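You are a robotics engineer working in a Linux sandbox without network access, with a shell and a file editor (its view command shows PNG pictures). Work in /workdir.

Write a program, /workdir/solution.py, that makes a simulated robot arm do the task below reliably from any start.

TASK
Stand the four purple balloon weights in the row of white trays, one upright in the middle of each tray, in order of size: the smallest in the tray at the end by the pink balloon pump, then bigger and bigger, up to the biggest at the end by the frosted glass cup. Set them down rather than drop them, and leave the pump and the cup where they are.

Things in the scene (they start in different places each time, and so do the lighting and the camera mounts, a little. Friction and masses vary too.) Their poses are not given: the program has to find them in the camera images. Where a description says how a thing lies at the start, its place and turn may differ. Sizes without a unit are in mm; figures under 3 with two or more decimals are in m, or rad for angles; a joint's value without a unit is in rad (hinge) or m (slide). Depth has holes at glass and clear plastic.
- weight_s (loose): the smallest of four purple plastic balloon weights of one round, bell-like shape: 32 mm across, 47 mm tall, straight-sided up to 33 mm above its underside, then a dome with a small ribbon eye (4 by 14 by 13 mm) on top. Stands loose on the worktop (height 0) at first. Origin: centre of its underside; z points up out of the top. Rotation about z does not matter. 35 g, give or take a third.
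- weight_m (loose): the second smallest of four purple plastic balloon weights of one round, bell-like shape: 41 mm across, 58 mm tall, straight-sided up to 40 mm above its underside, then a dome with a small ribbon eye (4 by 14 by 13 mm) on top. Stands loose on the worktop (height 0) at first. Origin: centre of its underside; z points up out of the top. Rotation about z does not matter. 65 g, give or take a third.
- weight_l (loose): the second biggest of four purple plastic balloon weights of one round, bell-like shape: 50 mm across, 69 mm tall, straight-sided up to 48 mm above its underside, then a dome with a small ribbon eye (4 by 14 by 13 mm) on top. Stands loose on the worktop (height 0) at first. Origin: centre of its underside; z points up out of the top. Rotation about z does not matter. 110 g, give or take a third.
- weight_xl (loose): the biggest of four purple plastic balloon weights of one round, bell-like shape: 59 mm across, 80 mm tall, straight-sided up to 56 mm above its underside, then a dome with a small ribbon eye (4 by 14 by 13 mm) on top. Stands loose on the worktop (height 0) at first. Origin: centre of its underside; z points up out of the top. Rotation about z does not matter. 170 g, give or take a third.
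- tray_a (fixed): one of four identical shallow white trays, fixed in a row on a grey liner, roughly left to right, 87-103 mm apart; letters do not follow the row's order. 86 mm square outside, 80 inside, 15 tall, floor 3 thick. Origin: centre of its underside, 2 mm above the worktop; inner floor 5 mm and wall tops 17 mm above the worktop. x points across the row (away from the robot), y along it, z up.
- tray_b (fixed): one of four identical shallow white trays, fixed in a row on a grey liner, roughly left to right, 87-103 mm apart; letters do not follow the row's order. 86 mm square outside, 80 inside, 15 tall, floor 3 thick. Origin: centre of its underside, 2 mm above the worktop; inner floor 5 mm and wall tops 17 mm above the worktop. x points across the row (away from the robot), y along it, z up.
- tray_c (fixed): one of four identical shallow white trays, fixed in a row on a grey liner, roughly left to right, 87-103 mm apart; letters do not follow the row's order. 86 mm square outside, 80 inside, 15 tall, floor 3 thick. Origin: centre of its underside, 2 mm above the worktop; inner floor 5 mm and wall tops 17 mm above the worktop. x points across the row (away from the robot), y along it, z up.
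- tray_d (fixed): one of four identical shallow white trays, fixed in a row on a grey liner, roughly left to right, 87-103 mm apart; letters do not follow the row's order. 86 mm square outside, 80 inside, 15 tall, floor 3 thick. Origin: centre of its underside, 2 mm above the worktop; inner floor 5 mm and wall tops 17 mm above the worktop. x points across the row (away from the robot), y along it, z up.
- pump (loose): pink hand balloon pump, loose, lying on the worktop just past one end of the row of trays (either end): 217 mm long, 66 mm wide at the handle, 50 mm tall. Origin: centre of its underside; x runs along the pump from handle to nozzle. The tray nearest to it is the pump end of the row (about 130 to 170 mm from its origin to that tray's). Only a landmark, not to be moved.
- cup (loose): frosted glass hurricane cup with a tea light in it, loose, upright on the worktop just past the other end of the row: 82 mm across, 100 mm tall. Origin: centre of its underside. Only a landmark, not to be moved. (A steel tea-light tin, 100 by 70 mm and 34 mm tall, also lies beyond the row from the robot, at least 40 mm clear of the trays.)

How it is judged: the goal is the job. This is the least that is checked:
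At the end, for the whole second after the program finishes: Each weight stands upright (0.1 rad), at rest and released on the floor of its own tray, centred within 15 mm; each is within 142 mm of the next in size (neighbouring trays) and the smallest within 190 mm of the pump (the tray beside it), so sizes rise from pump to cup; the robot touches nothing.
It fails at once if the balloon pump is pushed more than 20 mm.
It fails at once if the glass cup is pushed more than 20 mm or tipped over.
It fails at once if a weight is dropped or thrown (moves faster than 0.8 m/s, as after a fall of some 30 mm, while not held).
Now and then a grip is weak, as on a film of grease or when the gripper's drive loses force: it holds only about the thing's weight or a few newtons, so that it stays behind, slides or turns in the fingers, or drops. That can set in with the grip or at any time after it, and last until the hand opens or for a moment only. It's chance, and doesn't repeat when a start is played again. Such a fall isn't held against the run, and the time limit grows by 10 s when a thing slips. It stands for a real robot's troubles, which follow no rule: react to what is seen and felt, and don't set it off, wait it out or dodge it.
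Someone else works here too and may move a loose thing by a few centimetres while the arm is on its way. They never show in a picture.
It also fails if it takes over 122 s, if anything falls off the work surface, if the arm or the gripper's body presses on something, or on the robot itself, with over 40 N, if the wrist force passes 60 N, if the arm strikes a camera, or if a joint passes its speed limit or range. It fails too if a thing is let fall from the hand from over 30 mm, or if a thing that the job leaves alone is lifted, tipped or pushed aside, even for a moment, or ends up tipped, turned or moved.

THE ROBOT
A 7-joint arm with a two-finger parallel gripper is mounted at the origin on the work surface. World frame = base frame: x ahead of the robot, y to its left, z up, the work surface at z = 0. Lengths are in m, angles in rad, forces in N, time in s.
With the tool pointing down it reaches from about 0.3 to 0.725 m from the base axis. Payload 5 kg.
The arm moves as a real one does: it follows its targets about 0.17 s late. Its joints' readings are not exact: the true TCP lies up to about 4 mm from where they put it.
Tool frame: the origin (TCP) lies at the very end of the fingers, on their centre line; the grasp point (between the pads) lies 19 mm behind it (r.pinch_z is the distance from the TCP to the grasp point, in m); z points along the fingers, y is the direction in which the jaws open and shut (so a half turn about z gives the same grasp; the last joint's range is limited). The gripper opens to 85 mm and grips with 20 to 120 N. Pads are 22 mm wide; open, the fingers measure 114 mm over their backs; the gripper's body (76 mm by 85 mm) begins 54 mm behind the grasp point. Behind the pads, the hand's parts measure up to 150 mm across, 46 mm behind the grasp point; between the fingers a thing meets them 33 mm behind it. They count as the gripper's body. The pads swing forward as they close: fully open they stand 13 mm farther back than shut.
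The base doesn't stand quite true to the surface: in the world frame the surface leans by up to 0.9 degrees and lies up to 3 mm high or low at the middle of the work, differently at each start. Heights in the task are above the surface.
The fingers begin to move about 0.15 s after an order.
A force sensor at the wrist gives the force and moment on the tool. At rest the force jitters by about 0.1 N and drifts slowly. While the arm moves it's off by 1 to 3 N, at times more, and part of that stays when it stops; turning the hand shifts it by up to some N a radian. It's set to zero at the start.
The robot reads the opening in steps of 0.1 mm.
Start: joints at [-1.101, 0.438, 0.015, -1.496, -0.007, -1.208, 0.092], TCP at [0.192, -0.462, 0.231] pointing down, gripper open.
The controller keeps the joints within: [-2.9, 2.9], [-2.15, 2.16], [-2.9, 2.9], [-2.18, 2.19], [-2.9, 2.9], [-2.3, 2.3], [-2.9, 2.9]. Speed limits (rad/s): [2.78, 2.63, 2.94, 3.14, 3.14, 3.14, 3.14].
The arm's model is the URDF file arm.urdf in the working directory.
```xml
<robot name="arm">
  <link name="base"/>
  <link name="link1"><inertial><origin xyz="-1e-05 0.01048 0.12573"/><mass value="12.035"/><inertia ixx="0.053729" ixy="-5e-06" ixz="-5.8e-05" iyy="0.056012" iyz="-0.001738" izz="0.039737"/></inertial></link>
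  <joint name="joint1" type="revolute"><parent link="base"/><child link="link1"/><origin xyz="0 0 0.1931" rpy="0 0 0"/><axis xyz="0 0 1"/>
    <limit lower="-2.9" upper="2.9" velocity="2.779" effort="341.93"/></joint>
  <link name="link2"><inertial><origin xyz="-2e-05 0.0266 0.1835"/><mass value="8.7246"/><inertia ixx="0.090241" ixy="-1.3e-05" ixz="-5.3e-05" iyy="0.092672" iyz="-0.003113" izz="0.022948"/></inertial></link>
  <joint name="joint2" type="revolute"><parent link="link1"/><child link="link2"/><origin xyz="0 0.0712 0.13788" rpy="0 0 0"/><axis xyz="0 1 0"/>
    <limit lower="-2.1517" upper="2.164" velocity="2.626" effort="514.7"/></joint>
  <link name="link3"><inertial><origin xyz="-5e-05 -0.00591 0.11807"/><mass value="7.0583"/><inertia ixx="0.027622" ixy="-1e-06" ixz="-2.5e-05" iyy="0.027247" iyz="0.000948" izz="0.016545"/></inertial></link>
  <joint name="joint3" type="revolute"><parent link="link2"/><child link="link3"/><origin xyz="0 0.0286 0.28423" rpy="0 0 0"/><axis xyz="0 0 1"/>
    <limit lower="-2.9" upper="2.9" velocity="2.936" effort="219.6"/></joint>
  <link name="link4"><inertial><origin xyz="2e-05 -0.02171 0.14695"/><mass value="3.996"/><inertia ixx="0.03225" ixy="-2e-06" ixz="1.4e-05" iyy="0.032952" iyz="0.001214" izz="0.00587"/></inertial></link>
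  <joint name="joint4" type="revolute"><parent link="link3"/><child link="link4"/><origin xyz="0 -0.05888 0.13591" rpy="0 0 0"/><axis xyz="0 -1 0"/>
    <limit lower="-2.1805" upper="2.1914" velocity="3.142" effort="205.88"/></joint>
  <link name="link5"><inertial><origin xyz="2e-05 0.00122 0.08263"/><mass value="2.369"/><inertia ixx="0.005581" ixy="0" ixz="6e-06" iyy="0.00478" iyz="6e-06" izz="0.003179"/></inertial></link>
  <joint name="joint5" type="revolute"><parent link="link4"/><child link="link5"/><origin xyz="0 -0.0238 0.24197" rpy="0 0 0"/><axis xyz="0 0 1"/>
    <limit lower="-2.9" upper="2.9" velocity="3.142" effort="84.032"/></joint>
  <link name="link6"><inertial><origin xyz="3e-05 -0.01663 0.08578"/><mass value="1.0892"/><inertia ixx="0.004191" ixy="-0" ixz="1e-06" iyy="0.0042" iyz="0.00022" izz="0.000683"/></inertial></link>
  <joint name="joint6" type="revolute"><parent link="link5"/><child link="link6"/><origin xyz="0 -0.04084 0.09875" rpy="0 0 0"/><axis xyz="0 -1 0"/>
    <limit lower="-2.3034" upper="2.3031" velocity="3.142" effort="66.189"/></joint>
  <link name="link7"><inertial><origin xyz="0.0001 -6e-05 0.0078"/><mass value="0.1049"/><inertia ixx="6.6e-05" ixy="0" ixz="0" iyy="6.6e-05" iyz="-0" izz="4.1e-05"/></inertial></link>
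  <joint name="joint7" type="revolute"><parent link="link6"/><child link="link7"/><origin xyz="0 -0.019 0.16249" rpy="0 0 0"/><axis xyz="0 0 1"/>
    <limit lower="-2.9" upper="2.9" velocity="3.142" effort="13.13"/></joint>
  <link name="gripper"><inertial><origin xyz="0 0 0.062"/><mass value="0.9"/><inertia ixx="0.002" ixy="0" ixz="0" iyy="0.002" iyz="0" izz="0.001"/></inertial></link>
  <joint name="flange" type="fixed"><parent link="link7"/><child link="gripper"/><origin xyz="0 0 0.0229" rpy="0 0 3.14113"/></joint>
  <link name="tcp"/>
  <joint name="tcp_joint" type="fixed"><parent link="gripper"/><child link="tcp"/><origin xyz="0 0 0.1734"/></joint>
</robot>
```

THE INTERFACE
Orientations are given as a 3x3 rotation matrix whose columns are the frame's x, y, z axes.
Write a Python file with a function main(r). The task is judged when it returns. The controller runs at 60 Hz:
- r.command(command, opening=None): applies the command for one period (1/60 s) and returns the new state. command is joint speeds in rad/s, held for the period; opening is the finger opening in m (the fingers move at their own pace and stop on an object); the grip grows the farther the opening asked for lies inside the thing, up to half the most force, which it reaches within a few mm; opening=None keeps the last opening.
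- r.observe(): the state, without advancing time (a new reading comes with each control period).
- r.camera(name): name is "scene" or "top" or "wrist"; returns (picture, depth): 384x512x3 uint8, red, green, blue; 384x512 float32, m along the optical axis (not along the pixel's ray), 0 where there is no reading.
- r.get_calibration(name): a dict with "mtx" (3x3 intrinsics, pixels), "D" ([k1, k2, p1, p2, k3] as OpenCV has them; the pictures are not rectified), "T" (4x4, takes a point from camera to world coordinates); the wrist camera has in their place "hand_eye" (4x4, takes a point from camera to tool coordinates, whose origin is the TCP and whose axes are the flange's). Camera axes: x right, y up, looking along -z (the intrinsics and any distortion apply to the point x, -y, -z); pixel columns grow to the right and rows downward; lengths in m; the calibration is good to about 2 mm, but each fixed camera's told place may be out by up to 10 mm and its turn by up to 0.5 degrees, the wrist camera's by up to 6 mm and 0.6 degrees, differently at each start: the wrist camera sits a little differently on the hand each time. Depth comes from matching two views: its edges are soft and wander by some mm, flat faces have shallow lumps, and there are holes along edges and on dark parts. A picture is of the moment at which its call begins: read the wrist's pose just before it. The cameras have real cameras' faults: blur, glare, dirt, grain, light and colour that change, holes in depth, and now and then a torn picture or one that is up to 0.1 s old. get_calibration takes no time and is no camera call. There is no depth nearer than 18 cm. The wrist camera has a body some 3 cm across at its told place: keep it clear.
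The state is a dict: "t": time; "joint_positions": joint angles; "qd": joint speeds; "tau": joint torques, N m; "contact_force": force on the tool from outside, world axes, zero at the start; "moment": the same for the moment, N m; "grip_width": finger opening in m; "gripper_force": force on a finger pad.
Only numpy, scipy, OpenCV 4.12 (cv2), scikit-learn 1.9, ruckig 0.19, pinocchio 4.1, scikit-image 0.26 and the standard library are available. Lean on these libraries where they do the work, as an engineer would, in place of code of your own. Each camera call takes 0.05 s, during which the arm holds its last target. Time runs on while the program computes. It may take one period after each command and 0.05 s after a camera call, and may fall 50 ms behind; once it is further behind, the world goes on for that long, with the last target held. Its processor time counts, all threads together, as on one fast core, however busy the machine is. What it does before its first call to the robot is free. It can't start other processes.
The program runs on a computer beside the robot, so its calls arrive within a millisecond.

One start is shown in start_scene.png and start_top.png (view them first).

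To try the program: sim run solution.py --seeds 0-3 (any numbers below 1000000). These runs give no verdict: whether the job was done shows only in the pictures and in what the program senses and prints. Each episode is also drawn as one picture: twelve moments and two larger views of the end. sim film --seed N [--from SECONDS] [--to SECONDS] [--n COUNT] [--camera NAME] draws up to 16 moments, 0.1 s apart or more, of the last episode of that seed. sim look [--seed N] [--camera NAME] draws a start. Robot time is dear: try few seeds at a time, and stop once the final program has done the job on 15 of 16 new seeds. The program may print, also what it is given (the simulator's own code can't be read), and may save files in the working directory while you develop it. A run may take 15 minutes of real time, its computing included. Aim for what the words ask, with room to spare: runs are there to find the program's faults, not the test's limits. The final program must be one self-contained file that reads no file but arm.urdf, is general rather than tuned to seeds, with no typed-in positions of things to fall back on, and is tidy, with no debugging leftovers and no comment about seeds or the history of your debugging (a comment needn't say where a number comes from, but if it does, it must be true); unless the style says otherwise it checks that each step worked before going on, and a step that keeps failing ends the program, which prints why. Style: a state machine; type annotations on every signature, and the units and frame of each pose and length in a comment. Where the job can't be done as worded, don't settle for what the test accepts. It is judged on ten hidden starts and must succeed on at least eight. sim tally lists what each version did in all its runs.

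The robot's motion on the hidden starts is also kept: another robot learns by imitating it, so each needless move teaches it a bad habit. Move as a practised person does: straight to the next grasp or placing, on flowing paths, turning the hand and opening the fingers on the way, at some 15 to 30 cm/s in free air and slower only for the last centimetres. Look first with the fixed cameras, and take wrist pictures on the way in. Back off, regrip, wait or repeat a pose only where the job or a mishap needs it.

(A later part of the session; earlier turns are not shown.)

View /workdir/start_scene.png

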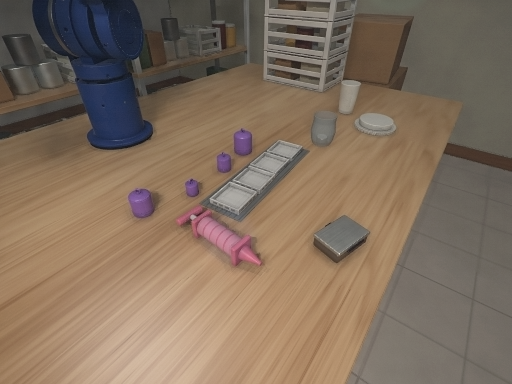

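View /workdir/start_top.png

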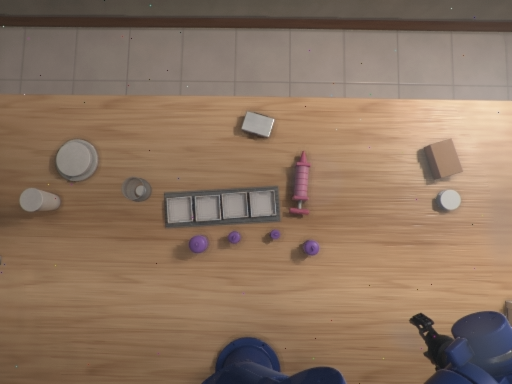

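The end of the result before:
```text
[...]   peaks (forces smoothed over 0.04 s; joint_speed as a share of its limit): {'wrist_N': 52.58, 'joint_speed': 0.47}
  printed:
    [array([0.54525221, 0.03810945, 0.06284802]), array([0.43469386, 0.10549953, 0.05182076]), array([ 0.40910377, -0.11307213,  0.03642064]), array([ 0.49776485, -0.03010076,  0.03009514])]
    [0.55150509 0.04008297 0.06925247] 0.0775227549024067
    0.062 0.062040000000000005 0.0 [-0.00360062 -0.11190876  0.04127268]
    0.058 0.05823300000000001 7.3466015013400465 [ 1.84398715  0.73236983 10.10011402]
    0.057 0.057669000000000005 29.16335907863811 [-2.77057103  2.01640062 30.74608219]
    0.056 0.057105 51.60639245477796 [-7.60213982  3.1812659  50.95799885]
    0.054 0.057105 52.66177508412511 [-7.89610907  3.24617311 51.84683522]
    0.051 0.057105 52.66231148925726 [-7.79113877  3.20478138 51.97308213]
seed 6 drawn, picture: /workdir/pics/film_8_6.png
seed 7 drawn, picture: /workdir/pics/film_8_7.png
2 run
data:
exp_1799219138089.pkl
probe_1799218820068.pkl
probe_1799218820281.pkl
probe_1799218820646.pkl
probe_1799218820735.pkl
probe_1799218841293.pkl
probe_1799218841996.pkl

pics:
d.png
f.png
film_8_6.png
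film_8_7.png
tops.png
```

```bash
cd /workdir; cat > dev/v3.py <<'E'
import pickle,glob,cv2,numpy as np
np.set_printoptions(precision=4,suppress=True,linewidth=170)
cal,log,pics=pickle.load(open(sorted(glob.glob('data/exp*'))[0],'rb'))
for i,l in enumerate(log):
    if l['tag'] in('close','lift') and i%6==0 or l['tag'] in ('after','open') and i%2==0 or l['tag']=='touch' and i%3==0:
        print(l['tag'],'%.2f'%l['t'],l['o'],'ref %.2f z %.2f w %.1f gf %.1f'%(l['ref'][2]*1e3,l['p'][2]*1e3,l['grip_width']*1e3,l['gripper_force']),l['contact_force'].round(1),l['moment'].round(2))
print(log[-1]['qref']-log[-1]['joint_positions'])
i0=[i for i,l in enumerate(log) if l['tag']=='to'][0]
for l in log[i0:i0+150:3]: print('%.3f'%l['t'],l['ref'],l['p'],l['contact_force'].round(1))
A=[p['im'][...,::-1] for p in pics if p['n']=='wrist'][-12:]
print([p['tag'] for p in pics if p['n']=='wrist'][-12:])
cv2.imwrite('pics/w.png',np.vstack([np.hstack(A[i:i+3]) for i in (0,3,6,9)]))
E
python3 dev/v3.py
```

View /workdir/pics/w.png

View /workdir/pics/film_8_7.png

```text
close 12.57 0.062 ref 40.00 z 40.82 w 85.4 gf 0.0 [ 0.1 -0.2  0. ] [-0.01 -0.   -0.  ]
close 12.67 0.062 ref 40.00 z 40.82 w 85.4 gf 0.0 [ 0.2 -0.3 -0. ] [ 0.  0. -0.]
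close 12.77 0.062 ref 40.00 z 40.82 w 77.7 gf 0.0 [ 0.1 -0.2 -0.1] [ 0. -0.  0.]
close 12.87 0.062 ref 40.00 z 40.82 w 63.9 gf 0.0 [-0.1 -0.  -0.1] [-0.   -0.01 -0.  ]
close 12.97 0.062 ref 40.00 z 40.82 w 62.0 gf 0.0 [ 0.  -0.1  0. ] [0. 0. 0.]
close 13.07 0.058 ref 40.00 z 40.81 w 62.0 gf 0.0 [ 0.  -0.3 -0. ] [-0.    0.01 -0.  ]
close 13.17 0.058 ref 40.00 z 40.82 w 62.0 gf 0.0 [ 0.  -0.2  0.1] [0. 0. 0.]
close 13.27 0.058 ref 40.00 z 40.84 w 58.2 gf 6.5 [0.9 0.5 7.3] [ 0.15 -0.23 -0.  ]
close 13.37 0.058 ref 40.00 z 40.83 w 58.2 gf 7.3 [ 1.9  0.6 10.2] [ 0.21 -0.47 -0.01]
close 13.47 0.058 ref 40.00 z 40.83 w 58.2 gf 7.3 [ 1.9  0.7 10.1] [ 0.2  -0.48 -0.01]
close 13.57 0.057 ref 40.00 z 40.83 w 58.2 gf 7.3 [ 1.9  0.7 10.1] [ 0.2  -0.47 -0.01]
close 13.67 0.057 ref 40.00 z 40.83 w 58.2 gf 7.3 [ 1.9  0.7 10.1] [ 0.2  -0.47 -0.01]
close 13.77 0.057 ref 40.00 z 40.92 w 57.7 gf 29.1 [-2.9  1.8 31. ] [0.45 0.5  0.  ]
close 13.87 0.057 ref 40.00 z 40.92 w 57.7 gf 29.2 [-2.9  2.  30.7] [0.5  0.5  0.01]
close 13.97 0.057 ref 40.00 z 40.92 w 57.7 gf 29.2 [-2.9  1.9 30.7] [0.5  0.51 0.01]
close 14.07 0.056 ref 40.00 z 40.92 w 57.7 gf 29.2 [-2.9  2.  30.8] [0.48 0.5  0.01]
close 14.17 0.056 ref 40.00 z 40.92 w 57.7 gf 29.2 [-2.9  1.9 30.8] [0.5  0.5  0.01]
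close 14.27 0.056 ref 40.00 z 41.01 w 57.1 gf 51.6 [-7.7  3.1 51.1] [0.73 1.49 0.03]
close 14.37 0.056 ref 40.00 z 41.01 w 57.1 gf 51.6 [-7.7  3.2 50.8] [0.77 1.5  0.02]
close 14.47 0.056 ref 40.00 z 41.01 w 57.1 gf 51.6 [-7.6  3.2 51. ] [0.77 1.49 0.03]
close 14.57 0.054 ref 40.00 z 41.01 w 57.1 gf 51.6 [-7.6  3.1 50.9] [0.77 1.5  0.03]
close 14.67 0.054 ref 40.00 z 41.01 w 57.1 gf 51.6 [-7.7  3.2 50.9] [0.77 1.5  0.02]
close 14.77 0.054 ref 40.00 z 41.01 w 57.1 gf 52.7 [-7.8  3.2 51.9] [0.78 1.54 0.03]
close 14.87 0.054 ref 40.00 z 41.01 w 57.1 gf 52.7 [-8.   3.2 52. ] [0.78 1.54 0.02]
close 14.97 0.054 ref 40.00 z 41.01 w 57.1 gf 52.7 [-7.9  3.2 51.9] [0.79 1.54 0.02]
close 15.07 0.051 ref 40.00 z 41.01 w 57.1 gf 52.7 [-7.9  3.3 51.8] [0.78 1.54 0.03]
close 15.17 0.051 ref 40.00 z 41.01 w 57.1 gf 52.7 [-7.9  3.3 51.9] [0.78 1.55 0.03]
close 15.27 0.051 ref 40.00 z 41.01 w 57.1 gf 52.7 [-8.   3.2 51.8] [0.79 1.55 0.02]
close 15.37 0.051 ref 40.00 z 41.01 w 57.1 gf 52.7 [-7.9  3.3 51.9] [0.78 1.55 0.03]
close 15.47 0.051 ref 40.00 z 41.01 w 57.1 gf 52.7 [-7.9  3.2 51.8] [0.79 1.54 0.02]
lift 15.62 None ref 40.01 z 41.01 w 57.1 gf 52.7 [-8.   3.2 51.8] [0.79 1.55 0.02]
lift 15.72 None ref 41.42 z 41.01 w 57.1 gf 52.7 [-7.9  3.2 51.9] [0.79 1.55 0.03]
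lift 15.82 None ref 47.04 z 41.01 w 57.1 gf 52.7 [-7.9  3.3 51.8] [0.79 1.54 0.03]
lift 15.92 None ref 56.45 z 41.16 w 57.0 gf 57.2 [ 1.2  2.5 30. ] [ 0.59 -0.34  0.01]
lift 16.02 None ref 66.97 z 43.65 w 56.7 gf 63.8 [-0.9 -0.1 -1.6] [ 0.   -0.01 -0.  ]
lift 16.12 None ref 75.34 z 52.23 w 56.7 gf 63.8 [-0.9  0.1 -1.7] [-0.01  0.06 -0.  ]
lift 16.22 None ref 79.44 z 66.02 w 56.7 gf 63.9 [-0.1 -0.5 -1.8] [ 0.02 -0.01 -0.01]
touch 17.77 None ref 47.80 z 48.36 w 56.7 gf 63.9 [ 0.1 -0.1 -1.4] [ 0. -0.  0.]
touch 17.82 None ref 47.20 z 48.31 w 56.7 gf 63.9 [ 0.  -0.2 -1.4] [ 0.    0.   -0.01]
touch 17.87 None ref 46.60 z 48.26 w 56.7 gf 63.9 [ 0.1 -0.1 -1.6] [-0.  0. -0.]
touch 17.92 None ref 46.00 z 48.21 w 56.7 gf 63.9 [ 0.1  0.1 -1.5] [ 0. -0. -0.]
touch 17.97 None ref 45.40 z 48.14 w 56.7 gf 63.9 [ 0.3 -0.1 -1.3] [-0. -0. -0.]
touch 18.02 None ref 44.80 z 48.05 w 56.7 gf 63.9 [ 0.1 -0.1 -1. ] [-0.    0.01  0.  ]
touch 18.07 None ref 44.20 z 47.82 w 56.7 gf 63.9 [ 0.1 -0.1 -1.1] [-0.  0.  0.]
touch 18.12 None ref 43.60 z 47.22 w 56.7 gf 63.9 [-0.1 -0.1 -1.2] [-0.    0.   -0.01]
touch 18.17 None ref 43.00 z 46.37 w 56.7 gf 63.9 [ 0.   0.1 -1.4] [ 0. -0.  0.]
touch 18.22 None ref 42.40 z 45.42 w 56.7 gf 63.9 [ 0.2 -0.5 -1.1] [ 0.    0.   -0.01]
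touch 18.27 None ref 41.80 z 44.49 w 56.7 gf 63.9 [ 0.1 -0.5 -1.2] [ 0.   -0.   -0.01]
touch 18.32 None ref 41.20 z 43.65 w 56.7 gf 63.9 [-0.2 -0.2 -1.4] [ 0.  0. -0.]
touch 18.37 None ref 40.60 z 42.92 w 56.7 gf 63.9 [-0.3 -0.1 -1.3] [-0.    0.01 -0.01]
touch 18.42 None ref 40.00 z 42.30 w 56.7 gf 63.9 [-0.1 -0.2 -1.2] [-0.  0.  0.]
touch 18.47 None ref 39.40 z 41.73 w 56.7 gf 63.9 [-0.2 -0.1 -1.1] [-0.01 -0.01  0.  ]
after 18.53 None ref 39.00 z 41.26 w 56.7 gf 67.6 [-5.6  3.3 32.4] [ 0.72  0.89 -0.  ]
after 18.57 None ref 39.00 z 41.22 w 56.7 gf 68.1 [-6.1  3.7 38.3] [0.83 0.97 0.  ]
after 18.60 None ref 39.00 z 41.22 w 56.7 gf 68.1 [-6.   3.7 37.9] [ 0.82  0.95 -0.01]
after 18.63 None ref 39.00 z 41.22 w 56.7 gf 68.1 [-6.1  3.7 37.9] [0.83 0.95 0.01]
after 18.67 None ref 39.00 z 41.22 w 56.7 gf 68.1 [-6.   3.7 37.9] [0.84 0.96 0.  ]
after 18.70 None ref 39.00 z 41.21 w 56.7 gf 68.4 [-10.3   3.6  41. ] [0.81 1.85 0.01]
after 18.73 None ref 39.00 z 41.22 w 56.7 gf 68.3 [-9.8  7.2 39.6] [1.47 1.81 0.04]
after 18.77 None ref 39.00 z 41.23 w 56.7 gf 67.8 [-7.5  5.9 35.5] [1.26 1.39 0.02]
after 18.80 None ref 39.00 z 41.24 w 56.7 gf 67.6 [-7.3  5.2 33.9] [1.07 1.46 0.03]
after 18.83 None ref 39.00 z 41.25 w 56.7 gf 67.4 [-6.7  5.2 32.1] [1.08 1.37 0.02]
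after 18.87 None ref 39.00 z 41.25 w 56.7 gf 67.4 [-6.7  4.9 31.4] [1.01 1.39 0.02]
after 18.90 None ref 39.00 z 41.25 w 56.7 gf 67.3 [-6.9  4.8 31. ] [1.01 1.39 0.03]
after 18.93 None ref 39.00 z 41.25 w 56.7 gf 67.3 [-6.9  4.9 31.1] [1.02 1.4  0.02]
after 18.97 None ref 39.00 z 41.25 w 56.7 gf 67.3 [-6.9  4.6 31.1] [1.02 1.39 0.02]
after 19.00 None ref 39.00 z 41.25 w 56.7 gf 67.3 [-7.   4.7 31. ] [1.01 1.4  0.02]
after 19.03 None ref 39.00 z 41.25 w 56.7 gf 67.3 [-6.9  4.8 31.1] [1.01 1.39 0.02]
after 19.07 None ref 39.00 z 41.25 w 56.7 gf 67.3 [-6.9  4.8 31.1] [1.01 1.38 0.02]
after 19.10 None ref 39.00 z 41.25 w 56.7 gf 67.3 [-6.8  4.6 31.1] [1.   1.39 0.02]
open 19.13 0.085 ref 39.00 z 41.25 w 56.7 gf 67.3 [-6.9  4.8 31.1] [1.01 1.4  0.02]
open 19.17 0.085 ref 39.00 z 41.25 w 56.7 gf 67.3 [-6.9  4.8 31.1] [1.   1.39 0.02]
open 19.20 0.085 ref 39.00 z 41.25 w 56.7 gf 67.3 [-6.8  4.8 31.1] [1.   1.39 0.03]
open 19.23 0.085 ref 39.00 z 41.25 w 56.7 gf 67.3 [-7.   4.8 31.1] [1.01 1.39 0.02]
open 19.27 0.085 ref 39.00 z 41.06 w 58.1 gf 11.4 [-1.6 -0.2 -1. ] [ 0.01  0.16 -0.  ]
open 19.30 0.085 ref 39.00 z 40.86 w 62.5 gf 0.0 [ 1.  -0.1  1. ] [ 0.03 -0.06 -0.  ]
open 19.33 0.085 ref 39.00 z 40.43 w 67.3 gf 0.0 [ 0.3 -0.6 -0.2] [-0.02 -0.01  0.01]
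open 19.37 0.085 ref 39.00 z 40.02 w 71.9 gf 0.0 [-0.2 -0.  -0.5] [ 0.02  0.03 -0.01]
open 19.40 0.085 ref 39.00 z 39.70 w 76.4 gf 0.0 [-0.1 -0.4 -0.2] [-0.  0. -0.]
open 19.43 0.085 ref 39.00 z 39.45 w 80.7 gf 0.0 [-0.  -0.4 -0.2] [-0.  0.  0.]
open 19.47 0.085 ref 39.00 z 39.30 w 84.3 gf 0.0 [-0.1 -0.2 -0. ] [ 0.   -0.   -0.01]
open 19.50 0.085 ref 39.00 z 39.22 w 84.9 gf 0.0 [-0.1 -0.2 -0.3] [ 0.  0. -0.]
open 19.53 0.085 ref 39.00 z 39.21 w 85.0 gf 0.0 [ 0.  -0.1 -0.1] [ 0.  0. -0.]
open 19.57 0.085 ref 39.00 z 39.21 w 85.0 gf 0.0 [ 0.  -0.2 -0.2] [ 0.01 -0.   -0.  ]
open 19.60 0.085 ref 39.00 z 39.21 w 85.0 gf 0.0 [ 0.  -0.1 -0.1] [ 0.    0.01 -0.  ]
open 19.63 0.085 ref 39.00 z 39.21 w 85.0 gf 0.0 [ 0.1 -0.1 -0.1] [-0.   -0.01 -0.  ]
open 19.67 0.085 ref 39.00 z 39.21 w 85.0 gf 0.0 [-0.  -0.2 -0.1] [ 0.   -0.01 -0.  ]
open 19.70 0.085 ref 39.00 z 39.21 w 85.0 gf 0.0 [ 0.1 -0.2 -0.1] [ 0.  0. -0.]
[-0.0004  0.0004  0.0008 -0.0007  0.0001  0.     -0.    ]
0.467 [ 0.1922 -0.4612  0.2308] [ 0.1922 -0.4612  0.2308] [ 0.1 -0.  -0. ]
0.517 [ 0.1923 -0.461   0.2307] [ 0.1922 -0.4612  0.2308] [-0.1  0.1  0. ]
0.567 [ 0.1928 -0.4604  0.2306] [ 0.1922 -0.4612  0.2308] [-0.1  0.   0.1]
0.617 [ 0.1938 -0.459   0.2303] [ 0.1922 -0.4612  0.2308] [ 0.   0.1 -0. ]
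0.667 [ 0.1955 -0.4565  0.2298] [ 0.1922 -0.4612  0.2308] [-0.2  0.  -0.4]
0.717 [ 0.1981 -0.4529  0.229 ] [ 0.1924 -0.4612  0.2313] [-0.5 -0.1 -0.1]
0.767 [ 0.2016 -0.4479  0.228 ] [ 0.1933 -0.4608  0.2317] [-0.3 -0.7  0.2]
0.817 [ 0.2062 -0.4414  0.2266] [ 0.1951 -0.4592  0.2313] [ 0.  -0.8  0.4]
0.867 [ 0.2119 -0.4334  0.2249] [ 0.1974 -0.4553  0.2302] [-1.1 -0.6 -0.3]
0.917 [ 0.2187 -0.4238  0.2229] [ 0.2007 -0.4498  0.2287] [-0.3 -0.9 -0.4]
0.967 [ 0.2266 -0.4127  0.2206] [ 0.2051 -0.4431  0.2272] [-0.5 -1.   0.1]
1.017 [ 0.2355 -0.4001  0.2179] [ 0.2106 -0.4354  0.2256] [-1.3 -1.3  0.5]
1.067 [ 0.2455 -0.386   0.215 ] [ 0.2172 -0.4266  0.2238] [-0.9 -1.5 -0. ]
1.117 [ 0.2563 -0.3707  0.2117] [ 0.2248 -0.4162  0.2217] [ 0.2 -0.8 -1. ]
1.167 [ 0.2681 -0.3542  0.2082] [ 0.2334 -0.4044  0.2193] [ 0.1 -0.4 -0.5]
1.217 [ 0.2805 -0.3366  0.2045] [ 0.243  -0.3911  0.2165] [ 1.3 -0.7 -0.7]
1.267 [ 0.2936 -0.3181  0.2006] [ 0.2536 -0.3764  0.2136] [ 0.8 -0.2  0.1]
1.317 [ 0.3072 -0.2989  0.1966] [ 0.2652 -0.3606  0.2104] [-0.4 -1.2  0.9]
1.367 [ 0.3212 -0.2792  0.1924] [ 0.2775 -0.3437  0.2071] [-1.  -1.7 -0.8]
1.417 [ 0.3354 -0.2591  0.1882] [ 0.2905 -0.3258  0.2035] [-0.3 -1.6 -1.7]
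1.467 [ 0.3498 -0.2389  0.184 ] [ 0.3041 -0.3071  0.1998] [0.7 0.8 0.6]
1.517 [ 0.364  -0.2188  0.1797] [ 0.3181 -0.2879  0.1959] [ 0.7 -0.1  1.6]
1.567 [ 0.3781 -0.1989  0.1755] [ 0.3324 -0.2682  0.1923] [ 0.4 -2.9  0. ]
1.617 [ 0.3919 -0.1795  0.1715] [ 0.3471 -0.2484  0.1896] [-1.  -0.3  0.4]
1.717 [ 0.4051 -0.1608  0.1675] [ 0.3763 -0.2087  0.184 ] [ 1.1 -0.2  1.7]
1.767 [ 0.4178 -0.1429  0.1637] [ 0.3871 -0.1905  0.18  ] [ 1.9 -1.5  1.2]
1.817 [ 0.4298 -0.126   0.1602] [ 0.395  -0.1749  0.1757] [-0.  -1.   1.3]
1.867 [ 0.441  -0.1102  0.1569] [ 0.4032 -0.1607  0.1719] [-1.8 -1.  -0.3]
1.917 [ 0.4513 -0.0957  0.1538] [ 0.4132 -0.1465  0.1688] [ 0.5 -0.1 -2.2]
1.967 [ 0.4605 -0.0826  0.1511] [ 0.4243 -0.1318  0.1658] [ 1.7  0.7 -1.6]
2.017 [ 0.4688 -0.071   0.1486] [ 0.4355 -0.1168  0.1629] [ 2.2 -0.2  0.1]
2.067 [ 0.4759 -0.0609  0.1465] [ 0.4459 -0.1021  0.1598] [ 1.3  0.1 -0.7]
2.167 [ 0.482  -0.0524  0.1447] [ 0.4641 -0.0759  0.154 ] [ 0.8  0.4 -1.6]
2.217 [ 0.4869 -0.0454  0.1432] [ 0.4711 -0.0658  0.1515] [-0.   0.6 -0.8]
2.267 [ 0.4908 -0.0399  0.1421] [ 0.4763 -0.0581  0.1495] [-1.1  0.8 -0.2]
2.317 [ 0.4937 -0.0358  0.1412] [ 0.481  -0.0518  0.1481] [-0.4  0.8 -0.5]
2.367 [ 0.4957 -0.033   0.1406] [ 0.4857 -0.0463  0.1471] [ 0.1  0.6 -0.4]
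2.417 [ 0.4969 -0.0313  0.1402] [ 0.4901 -0.0413  0.1464] [0.3 0.8 0.2]
2.467 [ 0.4976 -0.0304  0.1401] [ 0.4936 -0.0371  0.1456] [0.8 0.6 0.4]
2.517 [ 0.4978 -0.0301  0.14  ] [ 0.4955 -0.0338  0.1446] [0.5 0.3 0.1]
2.567 [ 0.4978 -0.0301  0.14  ] [ 0.4969 -0.0317  0.1436] [-0.1  0.   0.4]
2.617 [ 0.4978 -0.0301  0.14  ] [ 0.4977 -0.0307  0.1425] [0.3 0.  0. ]
2.667 [ 0.4978 -0.0301  0.14  ] [ 0.4979 -0.0305  0.1417] [-0.1  0.   0. ]
2.717 [ 0.4978 -0.0301  0.14  ] [ 0.4978 -0.0305  0.1412] [ 0.2 -0.3 -0. ]
2.767 [ 0.4978 -0.0301  0.14  ] [ 0.4978 -0.0306  0.1409] [ 0.3 -0.2 -0.1]
2.817 [ 0.4978 -0.0301  0.14  ] [ 0.4979 -0.0306  0.1409] [ 0.2 -0.1 -0.1]
2.867 [ 0.4978 -0.0301  0.14  ] [ 0.4981 -0.0307  0.141 ] [ 0.3 -0.   0.1]
2.917 [ 0.4978 -0.0301  0.14  ] [ 0.4982 -0.0307  0.141 ] [-0.  -0.1  0.1]
3.017 [ 0.4978 -0.0301  0.14  ] [ 0.4983 -0.0307  0.141 ] [ 0.1 -0.1  0.2]
3.067 [ 0.4977 -0.0301  0.14  ] [ 0.4983 -0.0307  0.1408] [ 0.1 -0.2  0.2]
['to', 'to', 'hover', 'down', 'down', 'down', 'at', 'held', 'lifted', 'up', 'up', 'row']
```

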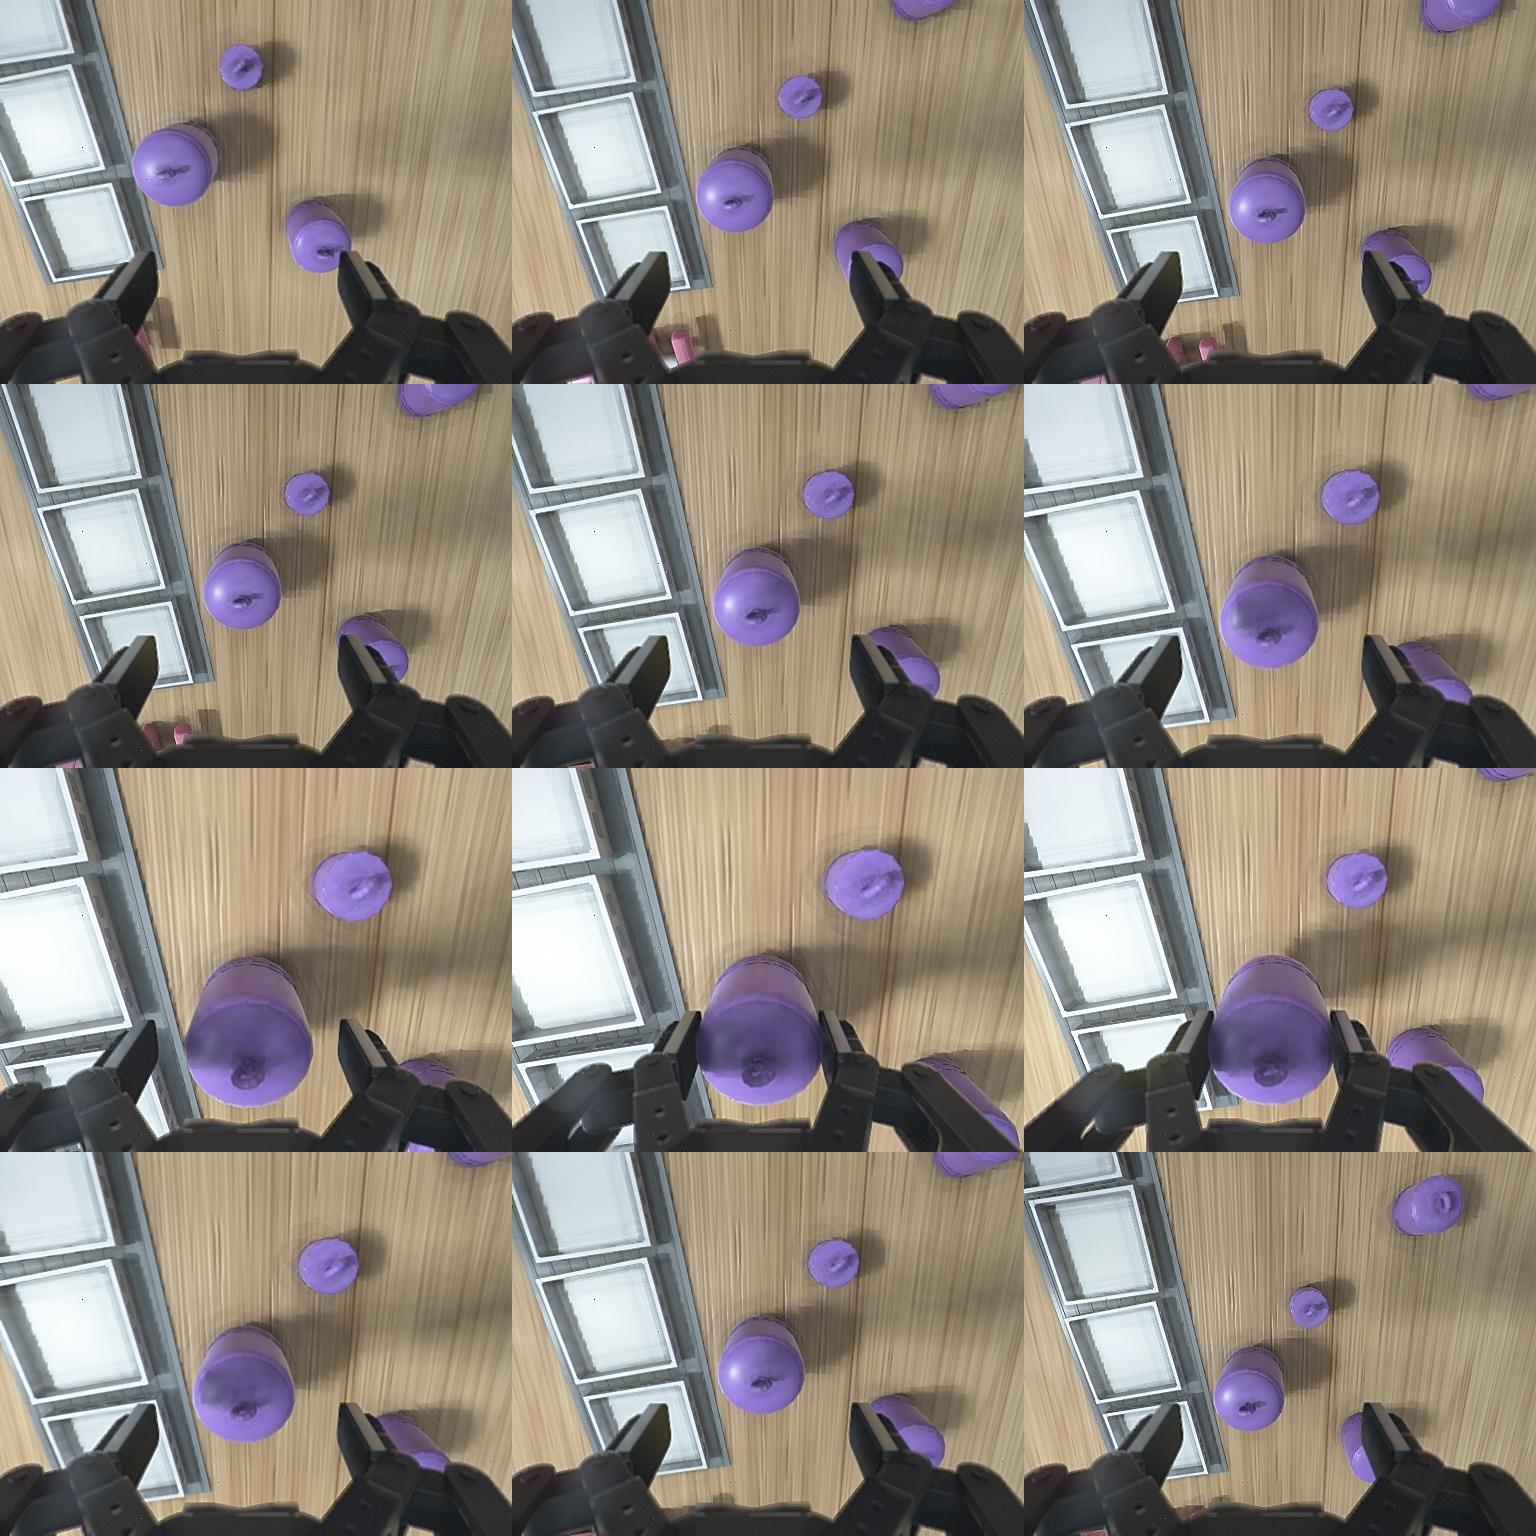

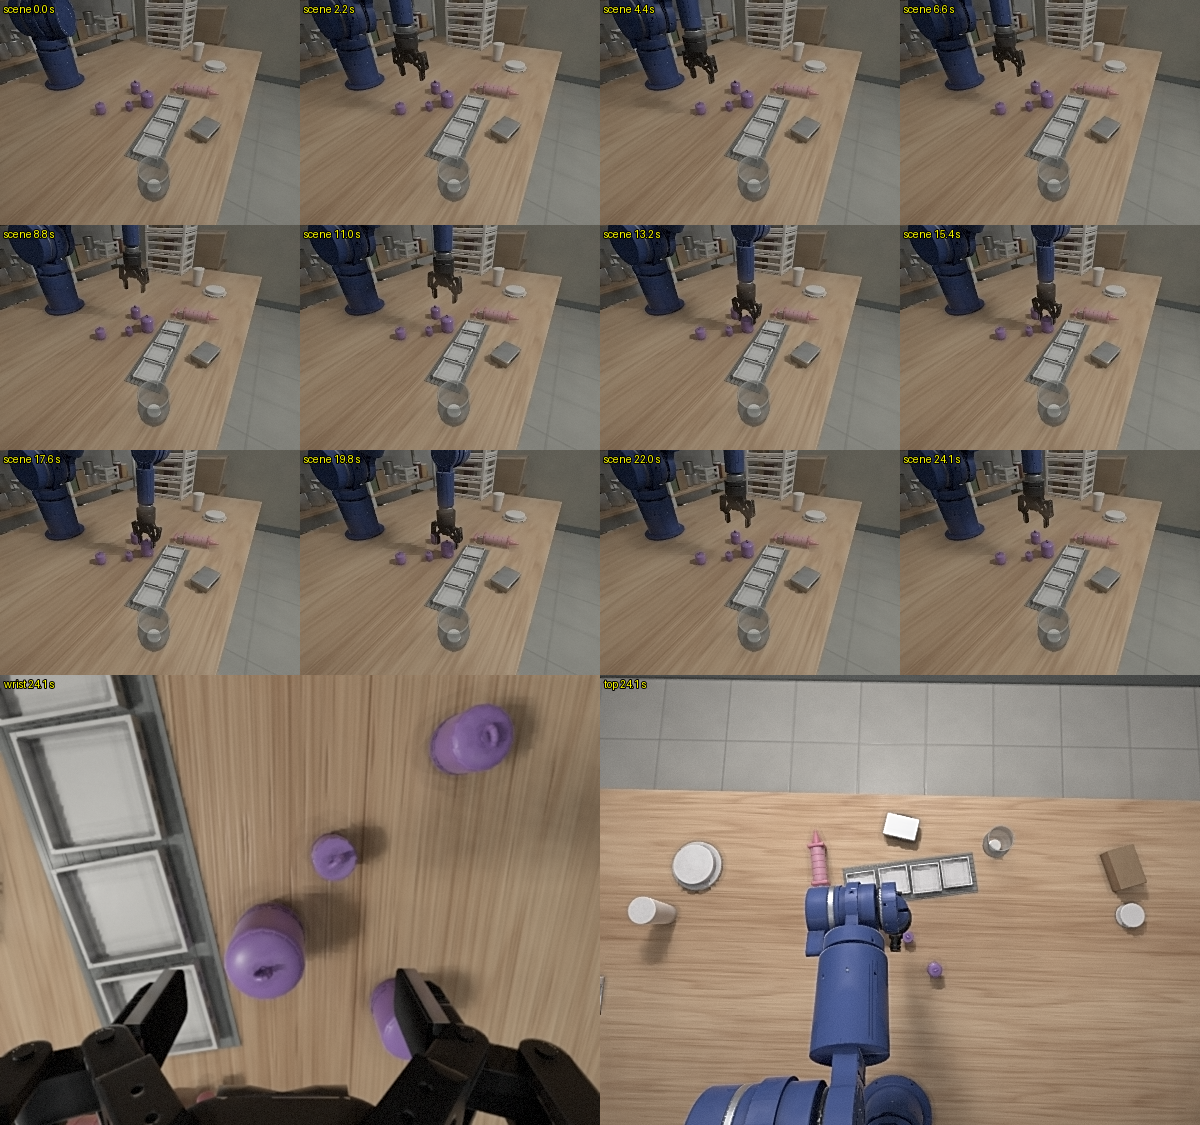

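```bash
cd /workdir; cat > dev/v4.py <<'E'
import pickle,glob,cv2,numpy as np
np.set_printoptions(precision=2,suppress=True,linewidth=170)
cal,log,pics=pickle.load(open(sorted(glob.glob('data/exp*'))[0],'rb'))
def cloud(im,dp,c,C):
    v,u=np.mgrid[:384,:512]
    p=cv2.undistortPoints(np.stack([u,v],-1).reshape(-1,1,2).astype(float),c['mtx'],c['D']).reshape(384,512,2)
    W=np.stack([p[...,0]*dp,-p[...,1]*dp,-dp],-1)@C[:3,:3].T+C[:3,3]
    Q=W[(dp>0)&(abs(W[...,2])<.03)&(W[...,0]<.8)&(abs(W[...,1])<.5)];X=np.c_[Q[:,:2],np.ones(len(Q))];ok=np.ones(len(Q),bool)
    for t in (.01,.005,.003,.003,.003):
        co=np.linalg.lstsq(X[ok],Q[ok,2],rcond=None)[0];ok=abs(Q[:,2]-X@co)<t
    W[...,2]-=W[...,:2]@co[:2]+co[2];return W,co
from scipy.optimize import least_squares
hov=[p for p in pics if p['tag']=='hover']
out=[];hs=[]
for p,R,S in zip(hov,[16,20.5,25,29.5],[33,40,48,56]):
    W,co=cloud(p['im'],p['dp'],cal['wrist'],p['T']@cal['wrist']['hand_eye']);print(co*1e3)
    im=p['im'].astype(float);pu=(im[...,2]>1.2*im[...,1])&(p['dp']>0)
    P=W[pu&(np.linalg.norm(W[...,:2]-p['T'][:2,3],axis=-1)<.045)]*1e3
    D=P[P[:,2]>S+2];c=D[:,:2].mean(0)
    def f(x):
        r=np.linalg.norm(P[:,:2]-x[:2],axis=1);z=np.maximum(P[:,2]-S,0)
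        k=np.hypot(r/x[3],z/x[2]);return (k-1)*k/np.hypot(r/x[3]**2,z/x[2]**2)
    s=least_squares(f,[*c,R*.5,R],loss='cauchy');print(s.x,c,np.median(abs(s.fun)))
    r=np.linalg.norm(P[:,:2]-s.x[:2],axis=1);I=np.full((450,250,3),255,'uint8')
    for a,b in zip(r,P[:,2]): cv2.circle(I,(int(a*5),int(440-b*5)),0,(0,0,0))
    for z in range(0,90,10): cv2.line(I,(0,440-z*5),(250,440-z*5),(200,150,150))
    cv2.line(I,(int(R*5),440),(int(R*5),440-S*5),(0,0,255));out.append(I)
    h=cv2.applyColorMap(np.clip((W[...,2]+.005)/0.03*255,0,255).astype('uint8'),cv2.COLORMAP_TURBO);h[p['dp']==0]=0;hs.append(h[:,:500])
cv2.imwrite('pics/s.png',np.vstack([np.hstack(out),np.hstack(hs[:2]),np.hstack(hs[2:])]))
for f in sorted(glob.glob('data/probe*')):
  d=pickle.load(open(f,'rb'))
  for n in ['top','scene']:
    im,dp=d[n][0];c=d[n+'_cal'];W,_=cloud(im,dp,c,c['T'])
    L=np.log(cv2.blur(im,(3,3)).astype(float)+8);C=np.stack([L[...,0]-L[...,1],L[...,2]-L[...,1]],-1)
    reg=(dp>0)&(W[...,0]>.25)&(W[...,0]<.85)&(abs(W[...,1])<.42)
    wood=np.median(C[reg&(abs(W[...,2])<.004)],0)
    k,l,st,_=cv2.connectedComponentsWithStats((reg&(W[...,2]>.022)).astype('uint8'))
    print(n,wood,[(int(st[i,4]),(np.median(C[l==i],0)-wood).round(2).tolist()) for i in range(1,k) if st[i,4]>25])
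E
python3 dev/v4.py
```

View /workdir/pics/s.png

```text
[14.11 21.13 -3.05]
[502.79 -28.13   0.93  14.78] [501.79 -28.01] 0.6017243258336475
[10.84 19.92 -1.16]
[ 411.08 -108.18    5.87   19.85] [ 410.97 -110.23] 0.4190519239010947
[10.63 21.83 -2.92]
[438.11 110.91   8.92  24.66] [438.12 108.19] 0.4223970075605934
[12.5  19.9  -2.98]
[552.72  43.76  11.54  28.89] [552.2   39.96] 0.3926926179579483
top [ 0.23 -0.22] [(342, [-0.21, 0.23]), (49, [-0.2, 0.2]), (673, [0.18, 0.36]), (190, [0.03, 0.55]), (67, [-0.05, 0.39]), (130, [0.07, 0.63]), (290, [0.08, 0.69]), (3454, [-0.58, 0.83])]
scene [ 0.18 -0.23] [(258, [0.1, 0.55]), (157, [0.08, 0.54]), (537, [0.11, 0.64]), (95, [0.01, 0.49]), (805, [-0.18, 0.22]), (2844, [0.22, 0.35])]
top [ 0.23 -0.31] [(58, [-0.2, 0.26]), (547, [-0.21, 0.29]), (648, [0.19, 0.41]), (71, [0.06, 0.68]), (193, [0.08, 0.74]), (275, [0.1, 0.79]), (118, [0.1, 0.75]), (3479, [-0.55, 0.89]), (375, [-0.53, 0.88])]
scene [ 0.16 -0.31] [(54, [0.25, 0.64]), (288, [0.17, 0.71]), (781, [0.14, 0.76]), (1174, [-0.16, 0.31]), (2861, [0.25, 0.43])]
top [ 0.26 -0.26] [(217, [-0.15, 0.27]), (49, [-0.19, 0.23]), (650, [0.26, 0.4]), (69, [0.11, 0.69]), (182, [0.16, 0.72]), (271, [0.13, 0.76]), (127, [0.21, 0.69]), (3246, [-0.64, 0.89]), (568, [-0.59, 0.85])]
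scene [ 0.22 -0.27] [(107, [0.26, 0.68]), (644, [0.3, 0.36]), (264, [0.22, 0.73]), (467, [0.19, 0.72]), (151, [0.17, 0.74]), (451, [-0.13, 0.27])]
top [ 0.16 -0.23] [(532, [-0.19, 0.25]), (648, [0.22, 0.4]), (35, [-0.17, 0.23]), (295, [0.16, 0.66]), (193, [0.12, 0.69]), (65, [0.14, 0.66]), (126, [0.09, 0.69]), (3064, [-0.4, 0.8]), (206, [-0.32, 0.74])]
scene [ 0.12 -0.26] [(274, [0.09, 0.51]), (737, [0.23, 0.33]), (71, [-0.01, 0.48]), (393, [0.06, 0.54]), (837, [-0.2, 0.23]), (333, [0.1, 0.58])]
top [ 0.12 -0.15] [(543, [-0.19, 0.23]), (621, [0.21, 0.36]), (39, [-0.13, 0.16]), (115, [0.1, 0.62]), (189, [0.13, 0.6]), (61, [0.11, 0.61]), (276, [0.12, 0.69]), (3137, [-0.46, 0.77]), (310, [-0.43, 0.75])]
scene [ 0.16 -0.27] [(210, [0.19, 0.64]), (75, [0.13, 0.62]), (177, [0.12, 0.66]), (825, [0.2, 0.66]), (816, [-0.16, 0.26]), (1862, [0.28, 0.36])]
top [ 0.24 -0.28] [(310, [-0.19, 0.28]), (622, [0.18, 0.4]), (34, [-0.21, 0.24]), (265, [0.09, 0.74]), (193, [0.08, 0.71]), (116, [0.11, 0.69]), (64, [0.16, 0.68]), (2940, [-0.25, 0.79]), (173, [0.71, 0.7])]
scene [ 0.19 -0.23] [(332, [0.14, 0.66]), (258, [0.12, 0.63]), (204, [0.11, 0.63]), (147, [0.1, 0.6]), (686, [-0.17, 0.27]), (2753, [0.21, 0.38])]
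```

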